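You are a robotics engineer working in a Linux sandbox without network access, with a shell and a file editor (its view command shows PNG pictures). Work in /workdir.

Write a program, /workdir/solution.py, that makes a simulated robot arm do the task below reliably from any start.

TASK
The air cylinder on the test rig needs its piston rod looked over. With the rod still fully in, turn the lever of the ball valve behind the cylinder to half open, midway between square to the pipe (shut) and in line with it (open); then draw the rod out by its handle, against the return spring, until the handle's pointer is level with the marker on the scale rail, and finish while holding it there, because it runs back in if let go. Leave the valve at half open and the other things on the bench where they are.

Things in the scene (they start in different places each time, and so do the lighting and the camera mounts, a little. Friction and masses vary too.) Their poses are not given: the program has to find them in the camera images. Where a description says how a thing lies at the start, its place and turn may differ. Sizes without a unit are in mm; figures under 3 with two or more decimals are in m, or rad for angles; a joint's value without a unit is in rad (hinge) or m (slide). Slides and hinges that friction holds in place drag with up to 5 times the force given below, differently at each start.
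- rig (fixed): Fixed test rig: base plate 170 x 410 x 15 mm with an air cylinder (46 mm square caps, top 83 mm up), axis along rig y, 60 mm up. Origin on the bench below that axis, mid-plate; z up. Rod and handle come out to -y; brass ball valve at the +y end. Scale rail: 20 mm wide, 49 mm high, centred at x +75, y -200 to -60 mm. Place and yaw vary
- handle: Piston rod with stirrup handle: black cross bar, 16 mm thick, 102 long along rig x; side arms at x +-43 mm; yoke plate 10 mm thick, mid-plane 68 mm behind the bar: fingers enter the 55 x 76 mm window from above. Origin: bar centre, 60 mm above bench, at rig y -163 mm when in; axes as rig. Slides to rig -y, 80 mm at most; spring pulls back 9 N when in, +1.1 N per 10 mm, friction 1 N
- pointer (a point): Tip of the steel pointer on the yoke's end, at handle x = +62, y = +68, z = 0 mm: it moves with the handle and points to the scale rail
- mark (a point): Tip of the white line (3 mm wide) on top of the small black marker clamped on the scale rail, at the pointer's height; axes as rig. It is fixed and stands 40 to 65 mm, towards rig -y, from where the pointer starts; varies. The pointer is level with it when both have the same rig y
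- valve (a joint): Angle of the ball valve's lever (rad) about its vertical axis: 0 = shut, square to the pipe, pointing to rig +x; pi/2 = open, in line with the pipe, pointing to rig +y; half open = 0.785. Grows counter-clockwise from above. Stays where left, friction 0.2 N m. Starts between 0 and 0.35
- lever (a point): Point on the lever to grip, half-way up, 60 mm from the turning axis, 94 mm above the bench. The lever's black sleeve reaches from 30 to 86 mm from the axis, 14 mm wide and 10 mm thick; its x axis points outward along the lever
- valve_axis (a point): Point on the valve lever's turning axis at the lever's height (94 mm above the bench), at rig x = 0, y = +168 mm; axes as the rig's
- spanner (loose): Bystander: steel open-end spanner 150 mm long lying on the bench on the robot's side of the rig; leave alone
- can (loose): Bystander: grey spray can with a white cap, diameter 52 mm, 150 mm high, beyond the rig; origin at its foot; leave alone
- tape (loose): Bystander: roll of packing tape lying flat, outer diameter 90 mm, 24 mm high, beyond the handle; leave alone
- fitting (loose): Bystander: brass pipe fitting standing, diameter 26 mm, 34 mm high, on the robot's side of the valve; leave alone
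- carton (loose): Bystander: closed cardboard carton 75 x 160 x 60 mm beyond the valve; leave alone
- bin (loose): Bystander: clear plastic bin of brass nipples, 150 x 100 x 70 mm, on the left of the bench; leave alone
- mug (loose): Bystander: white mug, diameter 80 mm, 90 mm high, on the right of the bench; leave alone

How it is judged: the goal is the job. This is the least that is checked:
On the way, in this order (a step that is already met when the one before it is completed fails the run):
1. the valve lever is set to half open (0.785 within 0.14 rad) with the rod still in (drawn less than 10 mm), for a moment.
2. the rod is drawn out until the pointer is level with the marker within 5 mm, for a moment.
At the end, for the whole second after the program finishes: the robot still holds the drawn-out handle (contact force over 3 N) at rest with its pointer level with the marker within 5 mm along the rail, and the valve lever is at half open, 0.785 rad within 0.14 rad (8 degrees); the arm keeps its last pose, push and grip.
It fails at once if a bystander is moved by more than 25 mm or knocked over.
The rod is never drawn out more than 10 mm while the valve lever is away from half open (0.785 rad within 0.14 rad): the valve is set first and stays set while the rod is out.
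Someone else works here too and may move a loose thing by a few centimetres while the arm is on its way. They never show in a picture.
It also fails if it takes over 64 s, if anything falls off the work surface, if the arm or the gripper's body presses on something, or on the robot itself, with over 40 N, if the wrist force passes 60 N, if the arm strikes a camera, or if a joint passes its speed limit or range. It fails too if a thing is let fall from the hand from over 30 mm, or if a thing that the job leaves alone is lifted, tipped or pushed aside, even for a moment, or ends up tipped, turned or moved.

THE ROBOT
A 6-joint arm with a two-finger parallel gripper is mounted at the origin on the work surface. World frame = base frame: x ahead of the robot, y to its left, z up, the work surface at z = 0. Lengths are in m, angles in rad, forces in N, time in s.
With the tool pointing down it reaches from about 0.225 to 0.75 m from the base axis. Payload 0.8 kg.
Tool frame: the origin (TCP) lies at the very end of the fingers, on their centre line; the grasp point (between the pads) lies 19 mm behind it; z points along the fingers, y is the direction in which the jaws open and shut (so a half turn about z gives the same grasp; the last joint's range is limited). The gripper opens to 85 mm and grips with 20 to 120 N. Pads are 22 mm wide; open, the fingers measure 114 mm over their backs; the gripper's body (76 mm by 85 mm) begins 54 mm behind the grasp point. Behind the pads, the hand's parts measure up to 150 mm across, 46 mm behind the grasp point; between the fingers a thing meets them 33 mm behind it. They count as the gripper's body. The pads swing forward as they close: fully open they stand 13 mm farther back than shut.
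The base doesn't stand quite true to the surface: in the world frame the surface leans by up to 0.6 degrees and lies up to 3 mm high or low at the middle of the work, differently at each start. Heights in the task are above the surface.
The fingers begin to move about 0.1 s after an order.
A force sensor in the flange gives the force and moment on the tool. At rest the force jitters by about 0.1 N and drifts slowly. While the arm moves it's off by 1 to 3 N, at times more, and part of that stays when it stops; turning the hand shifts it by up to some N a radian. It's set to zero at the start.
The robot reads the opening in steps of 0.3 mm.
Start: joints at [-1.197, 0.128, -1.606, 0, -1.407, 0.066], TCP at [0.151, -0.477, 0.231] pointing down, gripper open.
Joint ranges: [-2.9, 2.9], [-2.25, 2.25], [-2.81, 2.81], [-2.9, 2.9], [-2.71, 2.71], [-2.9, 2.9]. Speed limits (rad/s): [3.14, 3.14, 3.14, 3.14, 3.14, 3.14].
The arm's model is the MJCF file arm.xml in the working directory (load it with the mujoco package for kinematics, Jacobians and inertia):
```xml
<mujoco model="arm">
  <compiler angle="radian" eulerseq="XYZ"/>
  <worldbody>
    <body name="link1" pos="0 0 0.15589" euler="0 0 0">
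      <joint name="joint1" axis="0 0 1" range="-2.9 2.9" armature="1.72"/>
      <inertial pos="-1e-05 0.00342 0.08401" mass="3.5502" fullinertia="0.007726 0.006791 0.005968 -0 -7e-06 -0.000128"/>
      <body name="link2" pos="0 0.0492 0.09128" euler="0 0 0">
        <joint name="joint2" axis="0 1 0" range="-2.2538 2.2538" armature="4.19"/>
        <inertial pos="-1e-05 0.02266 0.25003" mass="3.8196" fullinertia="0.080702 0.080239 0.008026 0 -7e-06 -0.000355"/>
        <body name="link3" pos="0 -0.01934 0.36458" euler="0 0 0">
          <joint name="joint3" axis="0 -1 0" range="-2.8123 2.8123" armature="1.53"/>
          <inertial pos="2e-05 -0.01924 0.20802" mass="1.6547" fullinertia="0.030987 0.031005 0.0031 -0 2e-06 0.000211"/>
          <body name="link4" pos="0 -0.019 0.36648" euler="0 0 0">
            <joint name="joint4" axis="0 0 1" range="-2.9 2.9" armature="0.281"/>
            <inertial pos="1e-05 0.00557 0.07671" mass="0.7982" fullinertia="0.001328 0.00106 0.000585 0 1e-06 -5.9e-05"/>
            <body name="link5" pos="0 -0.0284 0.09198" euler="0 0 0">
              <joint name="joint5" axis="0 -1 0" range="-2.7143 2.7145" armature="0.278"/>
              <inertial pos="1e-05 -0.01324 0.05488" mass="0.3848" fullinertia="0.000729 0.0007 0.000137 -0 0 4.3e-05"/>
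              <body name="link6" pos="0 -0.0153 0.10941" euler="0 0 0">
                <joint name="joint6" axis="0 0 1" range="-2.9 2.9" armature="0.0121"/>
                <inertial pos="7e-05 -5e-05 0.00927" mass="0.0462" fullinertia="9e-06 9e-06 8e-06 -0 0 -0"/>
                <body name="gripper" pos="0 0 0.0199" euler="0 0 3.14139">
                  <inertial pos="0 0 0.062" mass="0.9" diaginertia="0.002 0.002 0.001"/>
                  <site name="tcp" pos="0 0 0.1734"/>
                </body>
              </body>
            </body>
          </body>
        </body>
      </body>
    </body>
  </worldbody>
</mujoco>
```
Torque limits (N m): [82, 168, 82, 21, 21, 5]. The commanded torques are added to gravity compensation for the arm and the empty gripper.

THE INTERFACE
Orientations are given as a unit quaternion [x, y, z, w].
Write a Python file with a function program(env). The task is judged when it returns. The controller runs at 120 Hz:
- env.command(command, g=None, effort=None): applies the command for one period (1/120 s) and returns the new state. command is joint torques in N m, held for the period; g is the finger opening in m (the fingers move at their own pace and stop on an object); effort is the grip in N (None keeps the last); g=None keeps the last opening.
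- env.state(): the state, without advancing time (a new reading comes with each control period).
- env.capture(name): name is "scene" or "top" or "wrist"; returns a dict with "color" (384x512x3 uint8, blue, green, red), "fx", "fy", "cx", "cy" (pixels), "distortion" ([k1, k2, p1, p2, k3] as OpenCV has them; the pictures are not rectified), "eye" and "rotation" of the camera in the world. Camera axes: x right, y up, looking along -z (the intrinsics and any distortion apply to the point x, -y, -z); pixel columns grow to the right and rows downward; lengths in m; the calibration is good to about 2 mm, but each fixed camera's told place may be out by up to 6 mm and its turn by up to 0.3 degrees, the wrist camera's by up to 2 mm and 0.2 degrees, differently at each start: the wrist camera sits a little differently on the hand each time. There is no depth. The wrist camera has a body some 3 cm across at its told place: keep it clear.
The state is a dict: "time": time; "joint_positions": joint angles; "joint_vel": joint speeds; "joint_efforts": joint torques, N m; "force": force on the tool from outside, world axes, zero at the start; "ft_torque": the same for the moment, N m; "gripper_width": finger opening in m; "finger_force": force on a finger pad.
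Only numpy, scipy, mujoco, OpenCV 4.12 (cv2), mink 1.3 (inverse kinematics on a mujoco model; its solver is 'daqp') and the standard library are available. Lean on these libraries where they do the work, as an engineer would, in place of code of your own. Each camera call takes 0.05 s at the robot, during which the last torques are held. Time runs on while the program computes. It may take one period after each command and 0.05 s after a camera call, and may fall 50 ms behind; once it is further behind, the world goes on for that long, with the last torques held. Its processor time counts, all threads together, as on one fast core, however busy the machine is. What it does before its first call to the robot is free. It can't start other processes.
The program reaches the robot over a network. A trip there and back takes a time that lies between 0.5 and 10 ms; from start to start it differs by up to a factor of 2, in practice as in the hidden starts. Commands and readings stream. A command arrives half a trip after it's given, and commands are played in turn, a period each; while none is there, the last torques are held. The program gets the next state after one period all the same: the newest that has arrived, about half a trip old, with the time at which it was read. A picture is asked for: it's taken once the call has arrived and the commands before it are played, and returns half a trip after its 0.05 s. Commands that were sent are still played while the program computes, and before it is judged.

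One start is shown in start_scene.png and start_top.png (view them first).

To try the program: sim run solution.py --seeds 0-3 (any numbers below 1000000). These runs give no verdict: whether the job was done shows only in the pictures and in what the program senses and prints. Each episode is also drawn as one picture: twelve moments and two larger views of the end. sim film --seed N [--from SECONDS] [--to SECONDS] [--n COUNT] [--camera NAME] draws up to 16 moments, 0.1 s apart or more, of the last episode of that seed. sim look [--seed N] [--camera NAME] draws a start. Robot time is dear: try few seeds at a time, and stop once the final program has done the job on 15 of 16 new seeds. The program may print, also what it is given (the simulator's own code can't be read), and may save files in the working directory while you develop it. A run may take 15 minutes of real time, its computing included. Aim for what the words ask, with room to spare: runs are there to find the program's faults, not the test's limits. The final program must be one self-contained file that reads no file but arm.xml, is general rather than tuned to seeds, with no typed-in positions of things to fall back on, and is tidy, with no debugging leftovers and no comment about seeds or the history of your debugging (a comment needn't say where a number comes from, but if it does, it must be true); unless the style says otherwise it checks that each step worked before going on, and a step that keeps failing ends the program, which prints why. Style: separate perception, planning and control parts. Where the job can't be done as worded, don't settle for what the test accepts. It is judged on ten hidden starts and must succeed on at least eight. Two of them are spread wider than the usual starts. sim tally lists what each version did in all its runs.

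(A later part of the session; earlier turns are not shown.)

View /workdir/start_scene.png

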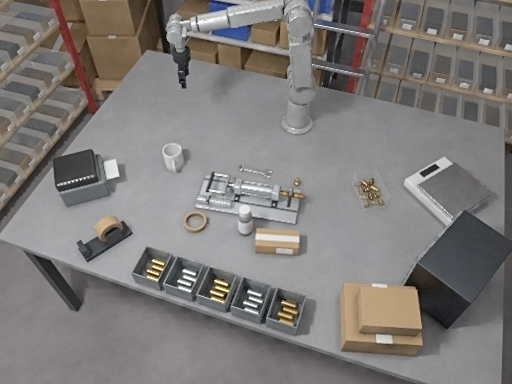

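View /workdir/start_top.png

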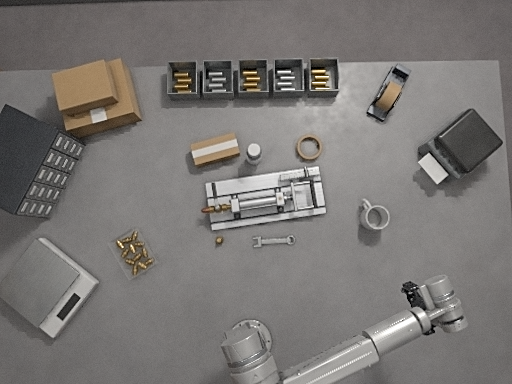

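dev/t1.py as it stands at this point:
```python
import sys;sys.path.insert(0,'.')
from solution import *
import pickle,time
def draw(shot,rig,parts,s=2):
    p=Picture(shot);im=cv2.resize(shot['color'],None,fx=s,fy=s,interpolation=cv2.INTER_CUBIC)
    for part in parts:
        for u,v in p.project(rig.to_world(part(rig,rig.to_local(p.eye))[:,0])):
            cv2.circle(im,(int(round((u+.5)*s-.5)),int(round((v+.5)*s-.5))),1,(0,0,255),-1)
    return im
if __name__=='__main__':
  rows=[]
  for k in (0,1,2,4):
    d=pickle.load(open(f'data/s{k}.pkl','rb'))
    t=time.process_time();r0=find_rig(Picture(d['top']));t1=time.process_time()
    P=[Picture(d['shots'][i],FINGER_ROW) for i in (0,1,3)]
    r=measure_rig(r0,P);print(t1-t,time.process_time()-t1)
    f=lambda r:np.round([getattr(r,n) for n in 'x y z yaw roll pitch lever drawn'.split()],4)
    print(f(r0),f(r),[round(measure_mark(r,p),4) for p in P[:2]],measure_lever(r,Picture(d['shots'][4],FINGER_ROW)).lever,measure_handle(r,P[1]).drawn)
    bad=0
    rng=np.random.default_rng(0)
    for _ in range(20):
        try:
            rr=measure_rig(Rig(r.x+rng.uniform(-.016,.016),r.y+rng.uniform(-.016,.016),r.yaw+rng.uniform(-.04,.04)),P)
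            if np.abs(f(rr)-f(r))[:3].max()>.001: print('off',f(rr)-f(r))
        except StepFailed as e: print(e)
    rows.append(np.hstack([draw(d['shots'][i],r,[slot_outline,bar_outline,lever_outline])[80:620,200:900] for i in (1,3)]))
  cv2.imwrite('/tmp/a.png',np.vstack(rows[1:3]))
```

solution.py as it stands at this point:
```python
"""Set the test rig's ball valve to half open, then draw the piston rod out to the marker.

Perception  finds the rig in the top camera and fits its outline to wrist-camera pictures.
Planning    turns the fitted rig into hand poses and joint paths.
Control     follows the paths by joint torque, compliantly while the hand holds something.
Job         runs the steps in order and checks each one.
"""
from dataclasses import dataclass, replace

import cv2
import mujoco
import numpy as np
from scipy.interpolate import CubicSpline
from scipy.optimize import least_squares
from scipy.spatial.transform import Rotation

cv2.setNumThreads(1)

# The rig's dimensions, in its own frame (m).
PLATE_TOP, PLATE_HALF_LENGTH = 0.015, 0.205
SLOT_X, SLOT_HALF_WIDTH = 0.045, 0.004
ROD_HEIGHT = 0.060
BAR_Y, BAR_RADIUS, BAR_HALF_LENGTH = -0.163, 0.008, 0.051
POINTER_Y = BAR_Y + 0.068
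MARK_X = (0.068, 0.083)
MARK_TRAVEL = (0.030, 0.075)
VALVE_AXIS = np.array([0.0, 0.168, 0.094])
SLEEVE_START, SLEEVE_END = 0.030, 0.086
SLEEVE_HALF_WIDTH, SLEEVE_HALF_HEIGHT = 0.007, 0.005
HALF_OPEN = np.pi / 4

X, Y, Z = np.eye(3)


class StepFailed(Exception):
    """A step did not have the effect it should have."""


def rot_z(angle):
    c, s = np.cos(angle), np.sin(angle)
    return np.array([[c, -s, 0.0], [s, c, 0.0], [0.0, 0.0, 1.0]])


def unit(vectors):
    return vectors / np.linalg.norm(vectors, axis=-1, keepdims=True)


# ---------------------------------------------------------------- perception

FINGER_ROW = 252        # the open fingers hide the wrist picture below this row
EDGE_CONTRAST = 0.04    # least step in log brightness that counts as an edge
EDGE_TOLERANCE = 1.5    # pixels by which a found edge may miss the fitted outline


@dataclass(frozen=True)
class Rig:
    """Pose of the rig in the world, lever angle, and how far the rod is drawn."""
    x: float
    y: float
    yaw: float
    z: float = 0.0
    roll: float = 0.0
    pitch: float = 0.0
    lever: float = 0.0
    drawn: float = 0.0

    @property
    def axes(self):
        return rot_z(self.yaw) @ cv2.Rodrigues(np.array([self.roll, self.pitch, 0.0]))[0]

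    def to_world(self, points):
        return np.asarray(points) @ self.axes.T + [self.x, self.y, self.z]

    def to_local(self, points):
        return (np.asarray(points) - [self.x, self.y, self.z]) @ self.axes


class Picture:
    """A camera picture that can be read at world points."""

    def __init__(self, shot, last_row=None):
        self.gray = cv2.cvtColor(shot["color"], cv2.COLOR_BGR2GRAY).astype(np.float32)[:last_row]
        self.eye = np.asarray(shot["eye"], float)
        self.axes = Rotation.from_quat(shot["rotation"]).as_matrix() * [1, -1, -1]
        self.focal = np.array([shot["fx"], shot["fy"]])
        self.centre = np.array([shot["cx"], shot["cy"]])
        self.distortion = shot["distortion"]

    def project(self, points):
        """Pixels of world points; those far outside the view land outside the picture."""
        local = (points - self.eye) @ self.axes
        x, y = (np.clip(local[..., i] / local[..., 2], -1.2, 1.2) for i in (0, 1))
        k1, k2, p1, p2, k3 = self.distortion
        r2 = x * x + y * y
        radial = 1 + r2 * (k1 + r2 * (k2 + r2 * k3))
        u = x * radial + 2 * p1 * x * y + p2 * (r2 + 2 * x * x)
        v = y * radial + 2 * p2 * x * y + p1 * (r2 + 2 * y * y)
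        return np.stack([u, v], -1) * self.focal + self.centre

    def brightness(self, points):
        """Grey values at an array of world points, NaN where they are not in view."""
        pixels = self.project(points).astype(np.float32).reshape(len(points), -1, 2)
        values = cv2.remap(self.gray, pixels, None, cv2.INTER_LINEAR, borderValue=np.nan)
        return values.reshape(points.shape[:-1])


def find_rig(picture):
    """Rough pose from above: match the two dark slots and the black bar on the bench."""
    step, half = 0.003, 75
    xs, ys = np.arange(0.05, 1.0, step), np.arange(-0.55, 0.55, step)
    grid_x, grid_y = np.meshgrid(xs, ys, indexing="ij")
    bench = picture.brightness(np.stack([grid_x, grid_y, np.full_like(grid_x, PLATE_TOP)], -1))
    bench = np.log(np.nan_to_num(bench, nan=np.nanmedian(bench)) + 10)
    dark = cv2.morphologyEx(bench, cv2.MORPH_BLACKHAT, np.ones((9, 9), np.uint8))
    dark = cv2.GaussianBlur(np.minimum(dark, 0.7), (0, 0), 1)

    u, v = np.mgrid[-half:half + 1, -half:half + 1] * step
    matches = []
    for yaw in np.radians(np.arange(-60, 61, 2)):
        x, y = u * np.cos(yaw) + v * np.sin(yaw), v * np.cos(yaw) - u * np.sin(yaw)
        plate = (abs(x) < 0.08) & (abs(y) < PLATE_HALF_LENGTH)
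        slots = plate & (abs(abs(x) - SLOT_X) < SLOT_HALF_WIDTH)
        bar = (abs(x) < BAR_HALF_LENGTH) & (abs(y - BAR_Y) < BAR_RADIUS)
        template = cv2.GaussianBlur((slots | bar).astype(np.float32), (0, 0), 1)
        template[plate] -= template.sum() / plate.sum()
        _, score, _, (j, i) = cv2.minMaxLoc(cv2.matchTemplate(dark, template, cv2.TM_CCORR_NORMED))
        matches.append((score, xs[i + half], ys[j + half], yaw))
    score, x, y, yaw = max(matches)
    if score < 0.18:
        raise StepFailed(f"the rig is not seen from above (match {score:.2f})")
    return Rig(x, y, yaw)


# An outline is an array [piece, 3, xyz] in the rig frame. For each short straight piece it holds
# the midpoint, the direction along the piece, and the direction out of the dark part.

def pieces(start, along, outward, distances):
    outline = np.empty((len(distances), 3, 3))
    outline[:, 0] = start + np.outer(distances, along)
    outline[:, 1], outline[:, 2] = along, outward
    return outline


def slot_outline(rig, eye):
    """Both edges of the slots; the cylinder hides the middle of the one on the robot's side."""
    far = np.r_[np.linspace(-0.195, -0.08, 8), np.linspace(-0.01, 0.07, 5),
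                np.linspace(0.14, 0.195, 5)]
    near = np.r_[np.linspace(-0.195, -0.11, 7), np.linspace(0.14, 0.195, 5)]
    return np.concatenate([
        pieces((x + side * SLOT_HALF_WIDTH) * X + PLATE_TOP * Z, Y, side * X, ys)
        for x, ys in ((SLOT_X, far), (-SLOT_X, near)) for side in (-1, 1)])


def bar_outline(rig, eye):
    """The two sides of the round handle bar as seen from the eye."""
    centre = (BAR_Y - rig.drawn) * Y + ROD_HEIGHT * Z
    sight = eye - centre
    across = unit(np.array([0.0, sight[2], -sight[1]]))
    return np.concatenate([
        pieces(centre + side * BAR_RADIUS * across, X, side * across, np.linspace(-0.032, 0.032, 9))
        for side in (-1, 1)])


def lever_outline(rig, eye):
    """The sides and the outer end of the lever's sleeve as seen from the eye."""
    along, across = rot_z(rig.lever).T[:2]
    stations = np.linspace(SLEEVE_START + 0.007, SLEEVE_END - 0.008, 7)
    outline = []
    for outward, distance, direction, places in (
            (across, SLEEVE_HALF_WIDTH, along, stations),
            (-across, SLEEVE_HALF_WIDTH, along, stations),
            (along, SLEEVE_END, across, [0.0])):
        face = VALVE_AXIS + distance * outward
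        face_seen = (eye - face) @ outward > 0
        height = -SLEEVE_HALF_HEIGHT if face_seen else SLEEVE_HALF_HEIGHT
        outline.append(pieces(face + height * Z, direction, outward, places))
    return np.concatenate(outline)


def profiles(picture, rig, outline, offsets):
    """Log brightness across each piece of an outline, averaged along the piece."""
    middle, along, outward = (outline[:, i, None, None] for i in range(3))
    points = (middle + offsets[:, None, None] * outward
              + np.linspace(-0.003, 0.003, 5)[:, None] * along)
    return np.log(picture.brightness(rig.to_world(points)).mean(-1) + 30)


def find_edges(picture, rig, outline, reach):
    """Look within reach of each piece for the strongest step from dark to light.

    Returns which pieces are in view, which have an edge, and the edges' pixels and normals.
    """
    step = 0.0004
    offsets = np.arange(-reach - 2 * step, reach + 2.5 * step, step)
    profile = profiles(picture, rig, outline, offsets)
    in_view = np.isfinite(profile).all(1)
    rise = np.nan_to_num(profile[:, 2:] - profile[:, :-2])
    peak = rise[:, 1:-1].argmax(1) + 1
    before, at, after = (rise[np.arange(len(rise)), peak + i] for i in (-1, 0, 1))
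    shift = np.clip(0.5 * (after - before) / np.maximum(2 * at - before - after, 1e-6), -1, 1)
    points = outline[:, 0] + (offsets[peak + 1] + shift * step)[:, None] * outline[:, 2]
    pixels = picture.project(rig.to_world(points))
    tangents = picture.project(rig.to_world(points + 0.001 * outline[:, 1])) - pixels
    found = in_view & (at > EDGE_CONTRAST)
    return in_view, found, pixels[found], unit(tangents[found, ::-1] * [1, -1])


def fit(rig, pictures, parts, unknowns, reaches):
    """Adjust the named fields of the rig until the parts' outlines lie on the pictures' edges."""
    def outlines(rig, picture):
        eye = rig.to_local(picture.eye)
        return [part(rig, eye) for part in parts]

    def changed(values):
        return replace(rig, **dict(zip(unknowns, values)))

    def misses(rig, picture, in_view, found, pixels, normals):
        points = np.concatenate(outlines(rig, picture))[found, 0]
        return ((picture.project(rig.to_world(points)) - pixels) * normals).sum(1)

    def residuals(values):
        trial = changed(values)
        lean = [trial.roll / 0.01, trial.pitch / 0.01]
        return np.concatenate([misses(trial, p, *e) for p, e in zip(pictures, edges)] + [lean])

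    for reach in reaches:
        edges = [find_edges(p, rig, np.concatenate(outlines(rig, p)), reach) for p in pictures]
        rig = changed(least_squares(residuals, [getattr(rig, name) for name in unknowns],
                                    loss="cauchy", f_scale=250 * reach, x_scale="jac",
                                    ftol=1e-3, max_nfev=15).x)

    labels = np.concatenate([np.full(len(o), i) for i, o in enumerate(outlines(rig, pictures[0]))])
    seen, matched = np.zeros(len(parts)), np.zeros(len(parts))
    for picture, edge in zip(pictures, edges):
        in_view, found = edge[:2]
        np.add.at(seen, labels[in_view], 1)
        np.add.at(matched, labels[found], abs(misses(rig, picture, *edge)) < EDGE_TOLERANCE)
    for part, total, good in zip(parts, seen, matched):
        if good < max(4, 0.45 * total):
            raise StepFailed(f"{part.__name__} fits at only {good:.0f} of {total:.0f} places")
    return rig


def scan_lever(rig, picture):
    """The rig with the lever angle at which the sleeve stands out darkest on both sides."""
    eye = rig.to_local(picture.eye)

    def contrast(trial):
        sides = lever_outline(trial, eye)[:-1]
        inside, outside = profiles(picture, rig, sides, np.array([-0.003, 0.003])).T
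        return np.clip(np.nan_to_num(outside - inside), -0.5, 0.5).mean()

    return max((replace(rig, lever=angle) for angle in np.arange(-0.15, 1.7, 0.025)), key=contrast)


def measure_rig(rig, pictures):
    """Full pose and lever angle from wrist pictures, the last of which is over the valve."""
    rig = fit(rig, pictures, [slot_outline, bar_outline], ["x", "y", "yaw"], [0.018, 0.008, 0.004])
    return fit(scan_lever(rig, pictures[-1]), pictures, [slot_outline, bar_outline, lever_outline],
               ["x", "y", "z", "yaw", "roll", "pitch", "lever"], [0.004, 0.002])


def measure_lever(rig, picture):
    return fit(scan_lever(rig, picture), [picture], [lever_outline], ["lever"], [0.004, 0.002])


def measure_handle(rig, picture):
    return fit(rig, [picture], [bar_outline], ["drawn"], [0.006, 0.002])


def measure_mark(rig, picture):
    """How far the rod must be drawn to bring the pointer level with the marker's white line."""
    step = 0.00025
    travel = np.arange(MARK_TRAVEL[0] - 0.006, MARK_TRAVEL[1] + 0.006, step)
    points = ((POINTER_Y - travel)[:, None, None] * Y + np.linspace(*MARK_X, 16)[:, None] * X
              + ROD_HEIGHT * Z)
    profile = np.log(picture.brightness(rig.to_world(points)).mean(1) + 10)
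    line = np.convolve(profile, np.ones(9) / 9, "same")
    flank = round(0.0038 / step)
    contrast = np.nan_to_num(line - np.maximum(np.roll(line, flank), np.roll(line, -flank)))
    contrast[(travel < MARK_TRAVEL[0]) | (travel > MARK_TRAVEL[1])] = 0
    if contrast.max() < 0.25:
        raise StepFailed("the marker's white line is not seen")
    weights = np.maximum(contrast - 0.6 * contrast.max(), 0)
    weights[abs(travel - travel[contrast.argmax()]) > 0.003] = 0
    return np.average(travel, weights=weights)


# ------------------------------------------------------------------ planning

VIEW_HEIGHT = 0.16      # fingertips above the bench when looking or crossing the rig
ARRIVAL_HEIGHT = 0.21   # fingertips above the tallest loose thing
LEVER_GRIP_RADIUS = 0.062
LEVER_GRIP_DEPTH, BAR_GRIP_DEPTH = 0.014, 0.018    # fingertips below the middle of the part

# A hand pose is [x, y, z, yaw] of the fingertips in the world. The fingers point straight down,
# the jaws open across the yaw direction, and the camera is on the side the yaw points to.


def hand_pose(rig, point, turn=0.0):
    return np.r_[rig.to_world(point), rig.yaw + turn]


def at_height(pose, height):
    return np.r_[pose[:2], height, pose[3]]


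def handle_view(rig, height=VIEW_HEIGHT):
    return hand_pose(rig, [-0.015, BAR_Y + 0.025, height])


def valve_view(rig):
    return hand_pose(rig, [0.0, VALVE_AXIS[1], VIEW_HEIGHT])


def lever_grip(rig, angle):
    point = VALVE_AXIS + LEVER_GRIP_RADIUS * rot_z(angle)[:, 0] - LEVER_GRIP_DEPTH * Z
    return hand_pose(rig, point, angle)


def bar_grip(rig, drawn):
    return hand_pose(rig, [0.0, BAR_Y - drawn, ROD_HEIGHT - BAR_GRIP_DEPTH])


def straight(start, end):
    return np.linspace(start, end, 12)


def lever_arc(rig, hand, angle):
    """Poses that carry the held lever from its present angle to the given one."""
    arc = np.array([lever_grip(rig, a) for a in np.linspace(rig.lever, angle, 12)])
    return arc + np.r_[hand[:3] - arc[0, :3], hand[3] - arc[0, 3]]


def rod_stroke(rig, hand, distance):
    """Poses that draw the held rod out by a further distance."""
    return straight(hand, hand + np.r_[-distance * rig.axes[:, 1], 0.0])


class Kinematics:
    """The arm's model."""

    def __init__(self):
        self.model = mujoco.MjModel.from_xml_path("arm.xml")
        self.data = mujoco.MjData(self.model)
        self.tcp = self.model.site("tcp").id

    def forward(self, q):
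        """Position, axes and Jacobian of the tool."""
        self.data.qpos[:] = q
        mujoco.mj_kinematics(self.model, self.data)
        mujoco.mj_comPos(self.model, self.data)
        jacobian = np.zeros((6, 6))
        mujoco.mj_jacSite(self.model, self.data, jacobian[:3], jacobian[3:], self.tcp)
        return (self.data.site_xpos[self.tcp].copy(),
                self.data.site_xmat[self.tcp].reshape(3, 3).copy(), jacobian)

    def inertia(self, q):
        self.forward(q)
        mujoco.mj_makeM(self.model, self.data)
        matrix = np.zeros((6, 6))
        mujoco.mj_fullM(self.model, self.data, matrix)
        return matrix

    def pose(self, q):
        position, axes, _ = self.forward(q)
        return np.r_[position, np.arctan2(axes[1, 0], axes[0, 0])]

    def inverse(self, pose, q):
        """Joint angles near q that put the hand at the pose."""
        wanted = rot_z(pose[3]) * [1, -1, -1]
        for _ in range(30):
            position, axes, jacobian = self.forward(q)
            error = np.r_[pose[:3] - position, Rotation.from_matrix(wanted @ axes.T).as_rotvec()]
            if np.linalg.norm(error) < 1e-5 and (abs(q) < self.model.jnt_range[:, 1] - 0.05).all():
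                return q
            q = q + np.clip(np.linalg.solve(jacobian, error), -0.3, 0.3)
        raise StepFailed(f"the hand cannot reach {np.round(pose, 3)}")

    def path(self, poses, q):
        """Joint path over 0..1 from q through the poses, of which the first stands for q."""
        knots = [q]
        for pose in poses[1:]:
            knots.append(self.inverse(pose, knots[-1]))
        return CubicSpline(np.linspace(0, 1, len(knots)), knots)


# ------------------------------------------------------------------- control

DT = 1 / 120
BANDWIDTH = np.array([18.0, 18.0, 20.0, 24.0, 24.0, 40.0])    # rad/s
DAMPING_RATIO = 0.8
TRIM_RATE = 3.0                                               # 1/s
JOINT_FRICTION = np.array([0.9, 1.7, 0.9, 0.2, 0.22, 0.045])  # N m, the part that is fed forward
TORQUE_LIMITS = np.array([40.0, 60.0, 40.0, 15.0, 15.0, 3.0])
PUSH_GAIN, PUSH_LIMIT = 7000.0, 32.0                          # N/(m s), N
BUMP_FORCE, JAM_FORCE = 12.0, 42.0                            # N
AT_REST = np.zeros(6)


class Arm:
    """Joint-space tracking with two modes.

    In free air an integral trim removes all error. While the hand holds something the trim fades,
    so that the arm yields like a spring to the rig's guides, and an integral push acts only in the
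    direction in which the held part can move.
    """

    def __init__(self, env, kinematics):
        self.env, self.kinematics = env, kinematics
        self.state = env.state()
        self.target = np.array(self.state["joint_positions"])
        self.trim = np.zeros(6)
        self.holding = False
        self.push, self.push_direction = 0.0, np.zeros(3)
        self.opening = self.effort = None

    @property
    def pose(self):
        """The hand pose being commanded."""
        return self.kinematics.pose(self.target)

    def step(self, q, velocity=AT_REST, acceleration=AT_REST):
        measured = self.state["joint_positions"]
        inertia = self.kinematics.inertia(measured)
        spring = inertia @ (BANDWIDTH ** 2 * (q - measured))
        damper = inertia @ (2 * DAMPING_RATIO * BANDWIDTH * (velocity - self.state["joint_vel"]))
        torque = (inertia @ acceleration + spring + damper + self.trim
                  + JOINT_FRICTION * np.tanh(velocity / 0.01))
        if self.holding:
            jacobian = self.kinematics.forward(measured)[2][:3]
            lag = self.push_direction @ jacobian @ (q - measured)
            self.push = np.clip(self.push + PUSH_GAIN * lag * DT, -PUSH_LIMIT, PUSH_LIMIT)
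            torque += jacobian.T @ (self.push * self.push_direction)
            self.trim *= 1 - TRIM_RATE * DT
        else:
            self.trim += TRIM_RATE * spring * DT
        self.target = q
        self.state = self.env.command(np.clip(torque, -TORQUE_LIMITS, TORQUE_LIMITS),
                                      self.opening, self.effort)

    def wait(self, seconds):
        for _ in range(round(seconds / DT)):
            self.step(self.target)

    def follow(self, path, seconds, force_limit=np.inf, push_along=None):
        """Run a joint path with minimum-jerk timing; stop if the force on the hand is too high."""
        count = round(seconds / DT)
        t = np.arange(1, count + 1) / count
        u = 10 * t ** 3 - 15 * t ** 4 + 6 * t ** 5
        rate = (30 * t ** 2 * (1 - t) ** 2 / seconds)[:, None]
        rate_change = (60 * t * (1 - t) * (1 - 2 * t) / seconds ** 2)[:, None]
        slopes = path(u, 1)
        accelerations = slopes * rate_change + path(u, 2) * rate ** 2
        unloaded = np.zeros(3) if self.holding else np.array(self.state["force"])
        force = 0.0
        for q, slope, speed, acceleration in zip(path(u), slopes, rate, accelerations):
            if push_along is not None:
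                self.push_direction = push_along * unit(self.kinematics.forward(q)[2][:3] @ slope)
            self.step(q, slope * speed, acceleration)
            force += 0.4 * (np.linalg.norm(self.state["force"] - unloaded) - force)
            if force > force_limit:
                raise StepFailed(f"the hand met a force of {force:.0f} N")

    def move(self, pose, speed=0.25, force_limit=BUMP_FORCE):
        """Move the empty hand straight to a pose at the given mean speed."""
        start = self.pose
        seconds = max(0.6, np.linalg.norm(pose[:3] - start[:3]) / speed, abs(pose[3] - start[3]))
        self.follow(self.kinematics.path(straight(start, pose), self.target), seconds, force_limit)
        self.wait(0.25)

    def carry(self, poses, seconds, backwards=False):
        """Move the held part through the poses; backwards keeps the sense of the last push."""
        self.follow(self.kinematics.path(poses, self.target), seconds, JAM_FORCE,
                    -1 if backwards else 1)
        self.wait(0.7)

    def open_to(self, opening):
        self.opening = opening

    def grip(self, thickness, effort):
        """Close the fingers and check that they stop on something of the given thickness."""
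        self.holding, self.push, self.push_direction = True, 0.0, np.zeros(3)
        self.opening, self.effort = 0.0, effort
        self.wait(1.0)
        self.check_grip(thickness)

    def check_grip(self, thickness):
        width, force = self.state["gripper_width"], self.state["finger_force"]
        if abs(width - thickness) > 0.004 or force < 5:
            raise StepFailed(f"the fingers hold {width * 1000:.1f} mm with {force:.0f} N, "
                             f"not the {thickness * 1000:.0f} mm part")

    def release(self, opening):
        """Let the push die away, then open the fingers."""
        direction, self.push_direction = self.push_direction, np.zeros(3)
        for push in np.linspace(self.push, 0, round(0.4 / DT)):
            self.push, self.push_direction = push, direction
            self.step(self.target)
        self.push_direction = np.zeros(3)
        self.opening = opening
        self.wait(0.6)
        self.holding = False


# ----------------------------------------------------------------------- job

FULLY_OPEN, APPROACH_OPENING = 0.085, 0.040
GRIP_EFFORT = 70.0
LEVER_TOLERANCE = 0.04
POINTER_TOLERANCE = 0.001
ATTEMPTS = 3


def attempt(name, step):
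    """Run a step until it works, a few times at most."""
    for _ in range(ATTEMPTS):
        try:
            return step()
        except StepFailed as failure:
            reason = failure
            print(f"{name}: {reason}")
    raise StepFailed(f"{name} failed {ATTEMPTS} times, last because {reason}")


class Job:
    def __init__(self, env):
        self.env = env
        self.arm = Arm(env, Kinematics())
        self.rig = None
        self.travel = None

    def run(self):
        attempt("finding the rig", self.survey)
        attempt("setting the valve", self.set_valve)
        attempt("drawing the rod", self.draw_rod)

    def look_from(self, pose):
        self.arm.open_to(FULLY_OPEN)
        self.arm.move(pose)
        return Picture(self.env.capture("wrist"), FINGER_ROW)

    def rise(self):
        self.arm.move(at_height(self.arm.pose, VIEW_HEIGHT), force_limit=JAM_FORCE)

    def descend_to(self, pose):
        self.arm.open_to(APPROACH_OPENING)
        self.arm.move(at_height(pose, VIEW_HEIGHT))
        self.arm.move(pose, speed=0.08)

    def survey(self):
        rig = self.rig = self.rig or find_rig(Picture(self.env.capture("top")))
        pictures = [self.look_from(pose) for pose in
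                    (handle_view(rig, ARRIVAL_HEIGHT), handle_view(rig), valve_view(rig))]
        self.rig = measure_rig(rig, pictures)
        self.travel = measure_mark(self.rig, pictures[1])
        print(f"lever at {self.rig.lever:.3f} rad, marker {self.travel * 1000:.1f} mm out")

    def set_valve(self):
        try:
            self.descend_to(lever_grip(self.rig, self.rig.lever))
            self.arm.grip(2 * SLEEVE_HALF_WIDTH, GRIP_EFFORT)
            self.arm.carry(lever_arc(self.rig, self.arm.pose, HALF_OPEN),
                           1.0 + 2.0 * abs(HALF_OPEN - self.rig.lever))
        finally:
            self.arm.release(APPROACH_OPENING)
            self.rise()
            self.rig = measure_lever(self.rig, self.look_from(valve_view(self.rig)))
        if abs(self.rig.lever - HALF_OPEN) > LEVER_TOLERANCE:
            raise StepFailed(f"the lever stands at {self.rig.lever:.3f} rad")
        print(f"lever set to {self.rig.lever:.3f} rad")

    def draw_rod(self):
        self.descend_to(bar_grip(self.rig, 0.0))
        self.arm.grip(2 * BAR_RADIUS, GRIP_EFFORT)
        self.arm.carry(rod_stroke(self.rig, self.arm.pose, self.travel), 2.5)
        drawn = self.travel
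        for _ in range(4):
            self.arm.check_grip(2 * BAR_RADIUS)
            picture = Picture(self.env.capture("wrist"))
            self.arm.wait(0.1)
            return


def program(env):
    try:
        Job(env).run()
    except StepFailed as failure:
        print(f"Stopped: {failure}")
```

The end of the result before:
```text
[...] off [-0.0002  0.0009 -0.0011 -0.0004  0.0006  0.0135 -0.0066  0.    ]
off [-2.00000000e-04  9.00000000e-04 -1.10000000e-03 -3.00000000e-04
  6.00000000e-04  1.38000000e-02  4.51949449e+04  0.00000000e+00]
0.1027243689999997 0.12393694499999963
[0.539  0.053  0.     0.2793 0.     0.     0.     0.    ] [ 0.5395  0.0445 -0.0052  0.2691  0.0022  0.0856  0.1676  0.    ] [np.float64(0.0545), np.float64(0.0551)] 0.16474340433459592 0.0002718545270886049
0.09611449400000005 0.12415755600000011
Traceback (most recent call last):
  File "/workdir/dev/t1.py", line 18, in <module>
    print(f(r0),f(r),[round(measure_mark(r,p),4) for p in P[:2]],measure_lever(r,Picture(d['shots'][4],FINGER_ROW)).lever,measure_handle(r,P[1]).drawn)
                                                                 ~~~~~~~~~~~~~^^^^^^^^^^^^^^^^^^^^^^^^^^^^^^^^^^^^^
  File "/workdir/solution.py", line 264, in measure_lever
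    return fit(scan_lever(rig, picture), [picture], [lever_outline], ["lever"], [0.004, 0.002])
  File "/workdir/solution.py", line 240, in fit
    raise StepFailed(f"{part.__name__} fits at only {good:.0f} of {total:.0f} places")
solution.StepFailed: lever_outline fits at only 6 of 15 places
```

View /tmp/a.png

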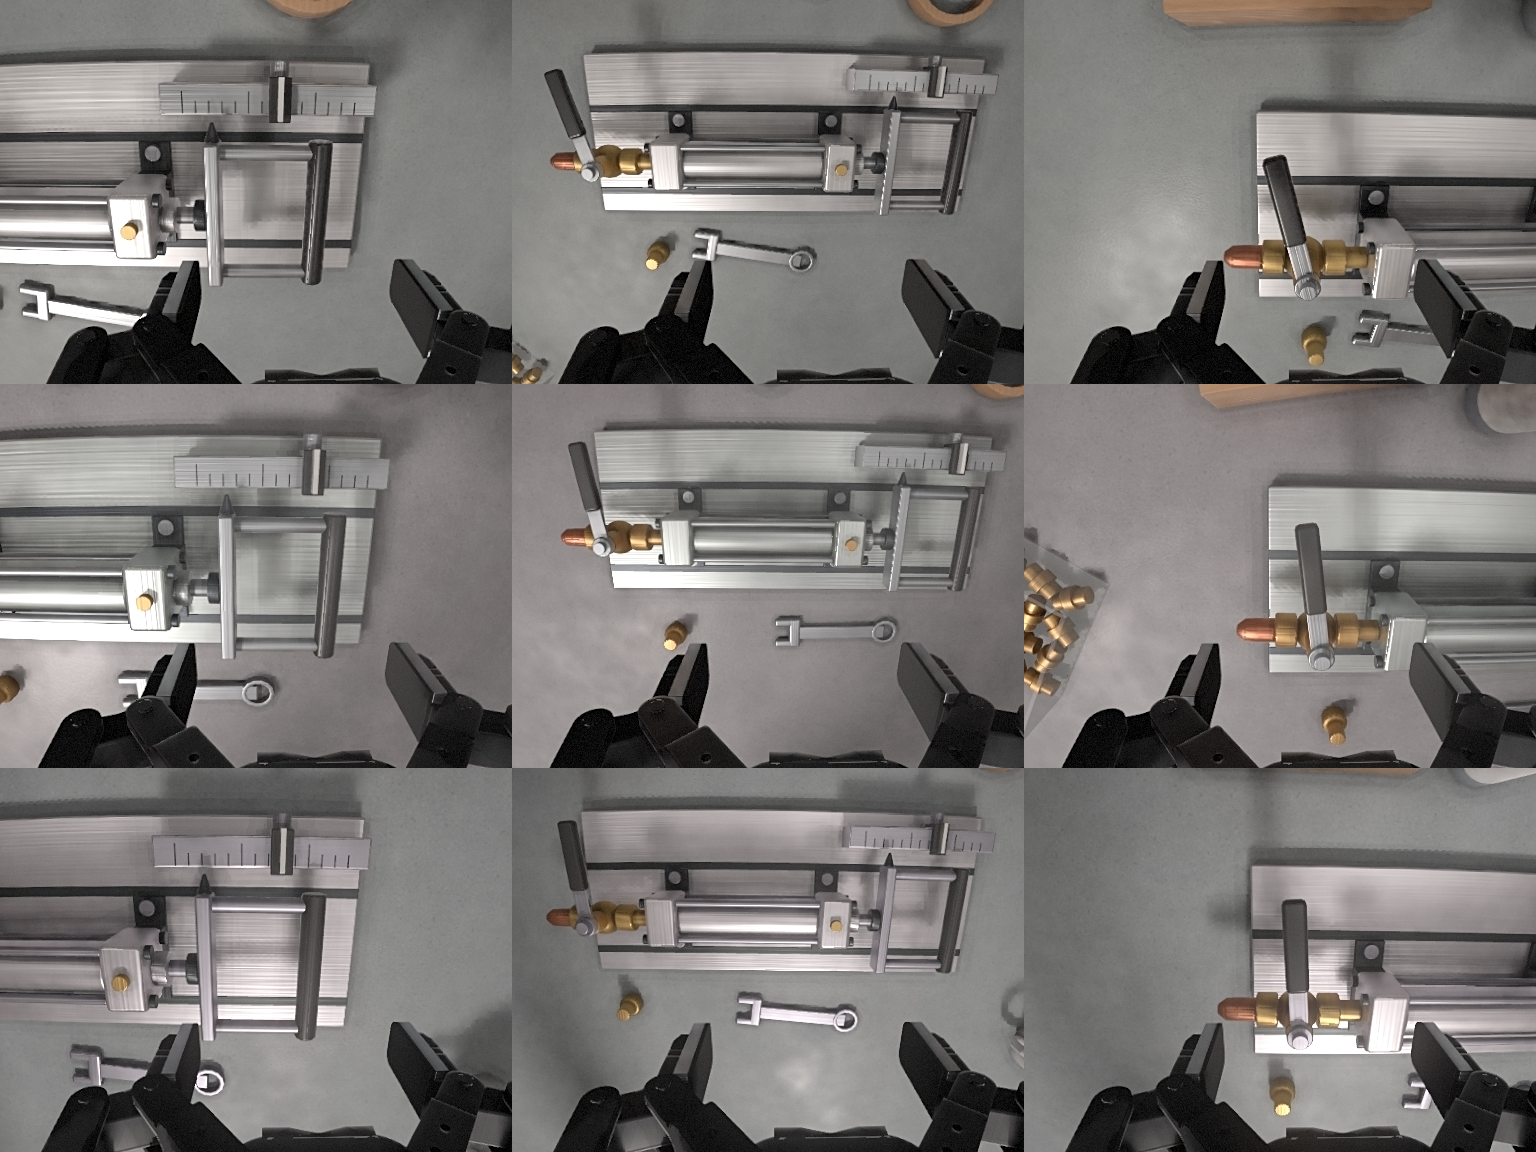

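```bash
cd /workdir; python - <<'E'
s=open('solution.py').read()
s=s.replace('''        lean = [trial.roll / 0.01, trial.pitch / 0.01]
        return np.concatenate([misses(trial, p, *e) for p, e in zip(pictures, edges)] + [lean])
''','''        return np.concatenate([misses(trial, p, *e) for p, e in zip(pictures, edges)])
''')
s=s.replace('''        rig = changed(least_squares(residuals, [getattr(rig, name) for name in unknowns],
                                    loss="cauchy", f_scale=250 * reach, x_scale="jac",
                                    ftol=1e-3, max_nfev=15).x)
''','''        if not any(edge[1].any() for edge in edges):
            raise StepFailed("no edges are seen")
        solution = least_squares(residuals, [getattr(rig, name) for name in unknowns],
                                 bounds=(start - leeway, start + leeway), x_scale=leeway,
                                 loss="soft_l1", f_scale=0.5, ftol=1e-3, max_nfev=15)
        rig = changed(solution.x)
''')
s=s.replace('''    for reach in reaches:
''','''    start = np.array([getattr(rig, name) for name in unknowns])
    leeway = np.array([LEEWAY[name] for name in unknowns])
    for reach in reaches:
''')
s=s.replace('''may miss the fitted outline
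''','''may miss the fitted outline
LEEWAY = dict(x=0.03, y=0.03, z=0.01, yaw=0.1, roll=0.012, pitch=0.012, lever=0.15, drawn=0.012)
''')
open('solution.py','w').write(s)
E
cat > dev/t2.py <<'E'
import sys;sys.path.insert(0,'.')
from solution import *
import pickle
np.set_printoptions(suppress=True,linewidth=200,precision=1)
for k in (1,2):
    d=pickle.load(open(f'data/s{k}.pkl','rb'))
    P=[Picture(d['shots'][i],FINGER_ROW) for i in (0,1,3,4)]
    r=measure_rig(find_rig(Picture(d['top'])),P[:3]);print(r)
    for p in P:
        print('--')
        for part in (slot_outline,bar_outline,lever_outline):
            o=part(r,r.to_local(p.eye));off=np.arange(-.003,.003,.0001)
            pr=profiles(p,r,o,off);ok=np.isfinite(pr).all(1)
            e=(off[3:-3][np.nan_to_num(pr[:,6:]-pr[:,:-6]).argmax(1)]*1000)
            if ok.any(): print(part.__name__,' '.join('%.1f'%x if g else '.' for x,g in zip(e,ok)))
E
python dev/t2.py; python dev/t1.py
```

```text
Rig(x=np.float64(0.5410672555477906), y=np.float64(0.04591911578578595), yaw=np.float64(0.26959639012591724), z=np.float64(-0.0007666901020629046), roll=np.float64(0.002584588168221382), pitch=np.float64(0.01199997551506594), lever=np.float64(0.1475308936709323), drawn=0.0)
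--
slot_outline -1.1 -0.9 1.5 0.8 1.0 -2.7 -1.8 -0.6 -0.3 -0.4 -0.4 -0.5 -0.7 -0.5 -0.7 -1.0 . . -0.1 -0.3 -0.6 -0.8 -0.1 -0.3 -0.4 -0.5 -0.8 -0.7 -0.7 -0.5 -0.4 -0.4 -0.1 -0.9 . . 0.4 0.5 2.2 -0.4 -0.3 -0.2 -0.1 0.1 0.3 -0.7 -0.6 -0.4 -0.6 -0.7 2.6 0.2 0.1 -0.0 -0.2 1.2 -2.7 -2.7 -0.6 .
bar_outline -1.1 -0.9 -0.6 -0.9 -0.7 -0.8 -0.9 -0.7 -1.0 -0.4 -0.8 -0.4 -0.8 -0.4 -0.8 -0.4 -0.8 -0.4
--
slot_outline -0.3 0.1 -0.5 -0.3 -0.1 -0.7 -2.1 -0.5 -0.4 -0.5 -0.6 -0.0 -0.2 . . . . . -0.2 -0.5 -0.0 -0.2 0.4 0.2 0.1 -0.0 -0.0 -0.7 -0.5 -0.3 -0.0 . . . . . -0.6 -0.7 0.5 0.3 0.4 0.5 0.6 . . . . . -0.0 -0.0 -0.0 -0.2 -0.3 -0.4 -0.5 . . . . .
bar_outline . -0.9 -0.7 -0.8 -0.6 -0.6 -0.7 -0.7 -0.8 -0.7 -0.9 -0.9 -0.7 -0.8 -0.8 -0.8 -0.6 -0.6
--
slot_outline . . . . . . . -0.9 -0.7 -0.2 -0.7 -0.2 -0.8 -0.6 -0.5 -2.1 -1.2 -1.0 . . . . . . . . -0.2 0.2 -0.3 -0.8 -0.3 -0.5 -0.7 -1.7 -0.0 -0.2 . . . . . . . -0.1 -0.0 0.1 0.2 0.3 . . . . . . . -0.1 -0.2 -0.3 -0.4 -0.5
lever_outline -0.5 -0.6 -0.6 -0.5 -0.6 -0.6 -0.7 -0.7 -0.6 -0.6 -0.6 -0.5 -0.4 -0.4 -0.3
--
slot_outline . . . . . . . . -0.4 -1.0 -0.8 -0.6 -0.3 -0.4 -0.3 -1.9 -0.1 0.1 . . . . . . . . 0.3 -0.1 -0.4 0.1 -0.1 -0.1 -0.2 2.3 0.3 0.2 . . . . . . . . . . . . . . . . . . . . . . . .
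lever_outline -0.5 -0.6 -0.7 -0.7 -0.7 -0.7 -0.7 -0.4 -0.4 -0.3 -0.3 -0.4 -0.2 -0.3 -0.9
Rig(x=np.float64(0.5202765990532807), y=np.float64(-0.0015193359325806045), yaw=np.float64(-0.24441379343933042), z=np.float64(-0.002577325959278572), roll=np.float64(0.002502574731734156), pitch=np.float64(0.011999999963455297), lever=np.float64(0.014861220968302346), drawn=0.0)
--
slot_outline -0.5 -0.4 -1.2 -1.3 -1.3 -1.3 -1.3 -0.3 -0.7 -0.9 -1.2 -1.4 -0.7 -1.0 -1.3 -1.6 . . -0.5 -0.7 -0.7 0.2 0.2 0.2 0.2 0.2 -0.3 -0.1 0.2 -0.6 -0.2 0.2 -0.4 -0.0 . . -0.9 0.2 -2.7 -1.0 -1.0 0.2 0.2 -0.6 -0.6 -0.5 -0.4 . -0.4 -0.3 -0.1 -0.3 -0.3 -0.3 -0.3 -0.5 2.4 0.9 -0.6 .
bar_outline -0.7 -1.2 -0.7 -1.1 -0.6 -0.9 -0.5 -0.8 -0.4 -0.8 -0.2 -1.0 -0.7 -0.4 -1.0 -0.8 -0.6 -0.9
--
slot_outline -0.2 -1.7 -0.0 -0.0 -0.0 -0.0 -0.1 -0.1 -0.6 -0.1 -0.3 -0.6 -0.1 . . . . . -0.2 -0.2 -0.3 -0.3 -0.3 -0.3 -0.3 -0.2 -0.4 -0.1 0.2 -0.2 0.2 . . . . . -0.3 -0.4 2.6 0.4 0.3 0.3 0.3 . . . . . -0.3 -0.2 0.8 -0.1 -0.1 -0.0 -0.0 . . . . .
bar_outline . -1.1 -0.9 -0.9 -0.7 -0.6 -0.5 -0.6 -0.5 . -0.7 -0.5 -0.8 -0.6 -0.7 -0.9 -0.7 -0.9
--
slot_outline . . . . . . . 0.1 -0.7 -0.4 -0.1 0.1 -0.8 -0.4 -0.3 0.2 -0.3 -0.3 . . . . . . . -0.8 -0.2 -0.5 -0.8 -0.0 -0.3 -0.7 -0.7 -1.7 -0.8 -0.8 . . . . . . -0.0 -0.0 -0.1 -0.1 -0.1 -0.1 . . . . . . -1.3 -1.3 -1.2 -1.2 -1.2 -1.2
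lever_outline -0.5 -0.6 -0.6 -0.6 -0.7 -0.7 -0.8 -0.9 -0.9 -1.0 -1.0 -0.3 -0.3 -0.4 -1.0
--
slot_outline . . . . . . . . 1.0 1.0 1.0 1.0 0.9 0.8 0.9 0.1 0.9 -0.0 . . . . . . . . -1.1 -1.1 -1.1 -1.1 -1.2 -1.2 -1.2 -0.3 -1.2 -1.2 . . . . . . . . . . . . . . . . . . . . . . . .
lever_outline -0.7 -0.7 -0.7 -0.4 -0.7 -0.7 -0.7 -0.9 -1.0 -0.6 -0.7 -0.8 -0.9 -0.6 -2.4
0.09107981999999992 0.11633909000000009
[ 0.515  -0.013   0.     -0.2793  0.      0.      0.      0.    ] [ 0.5088 -0.01    0.0016 -0.2893  0.0025  0.012   0.2594  0.    ] [np.float64(0.0417), np.float64(0.0421)] 0.25462763065834637 0.0004377232460142602
slot_outline fits at only 31 of 124 places
0.07728814900000014 0.0778377899999998
[0.539  0.053  0.     0.2793 0.     0.     0.     0.    ] [ 0.5411  0.0459 -0.0008  0.2696  0.0026  0.012   0.1475  0.    ] [np.float64(0.054), np.float64(0.0544)] 0.14543519976165697 0.00020106693550504356
0.07595217800000054 0.10211750899999927
[ 0.53   -0.004   0.     -0.2443  0.      0.      0.      0.    ] [ 0.5203 -0.0015 -0.0026 -0.2444  0.0025  0.012   0.0149  0.    ] [np.float64(0.0467), np.float64(0.0466)] -2.7755575615628914e-17 -3.2400163413799597e-06
slot_outline fits at only 30 of 124 places
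0.07871419000000035 0.09832969599999952
[ 0.563  -0.109   0.     -0.0349  0.      0.      0.      0.    ] [ 5.661e-01 -1.033e-01 -8.000e-04 -1.460e-02 -4.000e-04  1.200e-02
  7.590e-02  0.000e+00] [np.float64(0.0475), np.float64(0.0477)] 0.0711747352034513 0.00012339713405269123
```

```bash
cd /workdir; cat > dev/t3.py <<'E'
import sys;sys.path.insert(0,'.')
import solution as S
from solution import *
import pickle
np.set_printoptions(suppress=True,linewidth=200,precision=4)
def prof(picture, rig, outline, offsets):
    middle, along, outward = (outline[:, i, None, None] for i in range(3))
    points = (middle + offsets[:, None, None] * outward + np.linspace(-0.005, 0.005, 9)[:, None] * along)
    return picture.brightness(rig.to_world(points)).mean(-1)/100
parts=(slot_outline,bar_outline,lever_outline)
names='x y z yaw roll pitch lever'.split()
extra=dict(SLOT_X=.045,SLOT_HALF_WIDTH=.004,BAR_RADIUS=.008,SLEEVE_HALF_WIDTH=.007,SLEEVE_END=.086,BAR_Y=-.163)
old=S.profiles
for k in (0,1,2,4):
    for n,v in extra.items(): setattr(S,n,v)
    S.profiles=old
    d=pickle.load(open(f'data/s{k}.pkl','rb'))
    P=[Picture(d['shots'][i],FINGER_ROW) for i in (0,1,3,4,2)]
    r=measure_rig(find_rig(Picture(d['top'])),P[:3])
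    S.profiles=prof
    O=lambda r,p:np.concatenate([f(r,r.to_local(p.eye)) for f in parts])
    E=[find_edges(p,r,O(r,p),.002) for p in P]
    def res(v):
        t=replace(r,**dict(zip(names,v)))
        for n,x in zip(extra,v[7:]): setattr(S,n,x)
        return np.concatenate([((p.project(t.to_world(O(t,p)[e[1],0]))-e[2])*e[3]).sum(1) for p,e in zip(P,E)])
    v0=[getattr(r,n) for n in names]+list(extra.values())
    s=least_squares(res,v0,loss='soft_l1',f_scale=.3,x_scale=.01)
    print(s.x,np.median(abs(s.fun)))
E
python dev/t3.py
```

```text
[ 0.5091 -0.0098  0.0021 -0.2898  0.0062  0.0045  0.2551  0.0452  0.0039  0.0074  0.0066  0.0858 -0.1631] 0.2101663296556522
[ 0.5408  0.0466 -0.0006  0.2687  0.0067  0.0235  0.1429  0.045   0.0039  0.0074  0.0064  0.0841 -0.1636] 0.1930921902467586
[ 0.5206 -0.0016 -0.0017 -0.2439  0.0007 -0.0116  0.0126  0.0454  0.0039  0.0074  0.0064  0.0869 -0.163 ] 0.2191756148204995
[ 0.5662 -0.1032 -0.0003 -0.0133 -0.0031  0.0176  0.0652  0.0451  0.0039  0.0075  0.0069  0.085  -0.1632] 0.21379957461388369
```

```bash
cd /workdir; python - <<'E'
s=open('solution.py').read()
s=s.replace("    pitch: float = 0.0\n","").replace(" pitch=0.012,","")
s=s.replace("cv2.Rodrigues(np.array([self.roll, self.pitch, 0.0]))[0]","cv2.Rodrigues(self.roll * X)[0]")
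s=s.replace('''LEEWAY = dict(x=0.03, y=0.03, z=0.01, yaw=0.1,''','''RIM = 0.0005            # rounded black parts look this much slimmer on each side than they are
LEEWAY = dict(x=0.01, y=0.01, z=0.01, yaw=0.05,''')
s=s.replace('''        pieces(centre + side * BAR_RADIUS * across, X, side * across, np.linspace(-0.032, 0.032, 9))
''','''        pieces(centre + side * (BAR_RADIUS - RIM) * across, X, side * across,
               np.linspace(-0.032, 0.032, 9))
''')
s=s.replace("face = VALVE_AXIS + distance * outward","face = VALVE_AXIS + (distance - RIM) * outward")
a=s.index("def scan_lever");b=s.index("def measure_handle")
s=s[:a]+'''def scan(candidates, pictures, part):
    """The candidate rig in which the part stands out darkest from what lies beside it."""
    def contrast(rig):
        total = 0.0
        for picture in pictures:
            outline = part(rig, rig.to_local(picture.eye))
            inside, outside = profiles(picture, rig, outline, np.array([-0.003, 0.003])).T
            total += np.nansum(np.clip(outside - inside, -0.5, 0.5))
        return total

    return max(candidates, key=contrast)


def scan_lever(rig, picture):
    angles = np.arange(-0.15, 1.7, 0.03)
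    return scan([replace(rig, lever=angle) for angle in angles], [picture], lever_outline)


def measure_rig(rig, handle_picture, valve_picture):
    """Refine a rough pose, and find the lever angle, from wrist pictures of the rig's two ends."""
    def shifted(shift, turn=0.0):
        x, y, _ = rig.to_world(shift)
        return replace(rig, x=x, y=y, yaw=rig.yaw + turn)

    pictures = [handle_picture, valve_picture]
    shifts, turns = np.arange(-0.024, 0.025, 0.003), np.arange(-0.06, 0.07, 0.02)
    rig = scan([shifted(s * X, t) for s in shifts for t in turns], pictures, slot_outline)
    rig = scan([shifted(s * Y) for s in shifts], [handle_picture], bar_outline)
    rig = fit(rig, pictures, [slot_outline, bar_outline], ["x", "y", "yaw"], [0.005, 0.003])
    return fit(scan_lever(rig, valve_picture), pictures, [slot_outline, bar_outline, lever_outline],
               ["x", "y", "z", "yaw", "roll", "lever"], [0.004, 0.002])


def measure_lever(rig, picture):
    return fit(scan_lever(rig, picture), [picture], [lever_outline], ["lever"], [0.004, 0.002])


'''+s[b:]
s=s.replace('''        pictures = [self.look_from(pose) for pose in
                    (handle_view(rig, ARRIVAL_HEIGHT), handle_view(rig), valve_view(rig))]
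        self.rig = measure_rig(rig, pictures)
        self.travel = measure_mark(self.rig, pictures[1])
''','''        self.arm.move(at_height(handle_view(rig), ARRIVAL_HEIGHT))
        handle_picture = self.look_from(handle_view(rig))
        self.rig = measure_rig(rig, handle_picture, self.look_from(valve_view(rig)))
        self.travel = measure_mark(self.rig, handle_picture)
''')
s=s.replace('''def handle_view(rig, height=VIEW_HEIGHT):
    return hand_pose(rig, [-0.015, BAR_Y + 0.025, height])''','''def handle_view(rig):
    return hand_pose(rig, [-0.015, BAR_Y + 0.025, VIEW_HEIGHT])''')
open('solution.py','w').write(s)
s=open('dev/t1.py').read()
s=s.replace("for i in (0,1,3)]","for i in (1,3)]").replace("(r0,P)","(r0,*P)").replace(")),P)",")),*P)").replace("pitch ","").replace("P[:2]","P[:1]").replace("measure_handle(r,P[1])","measure_handle(r,P[0])").replace(".016",".02").replace(".04",".05")
open('dev/t1.py','w').write(s)
E
python dev/t1.py
cat > dev/tail.py <<'E'


import pickle
_program = program
class _Rec:
    def __init__(s, env): s.env=env; s.shots=[]; s.log=[]
    def state(s): return s.env.state()
    def capture(s,n):
        d=s.env.capture(n); d['name']=n; d['time']=s.env.state()['time']; s.shots.append(d); return d
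    def command(s,c,g=None,e=None):
        st=s.env.command(c,g,e); a=s.job.arm
        s.log.append(np.r_[st['time'],a.target,st['joint_positions'],st['force'],st['ft_torque'],st['gripper_width'],st['finger_force'],a.push,c]); return st
def program(env):
    r=_Rec(env); r.job=Job(r)
    try: r.job.run()
    except StepFailed as f: print('Stopped',f)
    finally:
        name='data/r_%d.pkl'%int(r.shots[0]['eye'][0]*1e7); print(name)
        pickle.dump(dict(shots=r.shots,log=np.array(r.log),rig=r.job.rig and vars(r.job.rig),travel=r.job.travel),open(name,'wb'))
E
```

View /tmp/a.png

```text
0.10219616899999995 0.11819992099999999
[ 0.515  -0.013   0.     -0.2793  0.      0.      0.    ] [ 0.5095 -0.01    0.0031 -0.2898  0.004   0.2566  0.    ] [np.float64(0.042)] 0.2505590851869299 2.8723141911944746e-05
0.08987467900000023 0.10272066899999999
[0.539  0.053  0.     0.2793 0.     0.     0.    ] [0.5416 0.0466 0.0012 0.2693 0.0054 0.1452 0.    ] [np.float64(0.0543)] 0.14249153996459374 1.449476065176232e-05
0.09668616500000038 0.11549721899999987
[ 0.53   -0.004   0.     -0.2443  0.      0.      0.    ] [ 0.5208 -0.0013 -0.0011 -0.2446  0.005   0.0152  0.    ] [np.float64(0.0467)] 0.017675665566649696 2.304358980228018e-05
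0.0942098429999998 0.11262943600000064
[ 0.563  -0.109   0.     -0.0349  0.      0.      0.    ] [ 0.5669 -0.103   0.0013 -0.0147  0.0016  0.0753  0.    ] [np.float64(0.0476)] 0.07089489321360888 1.8207963944410326e-05
```

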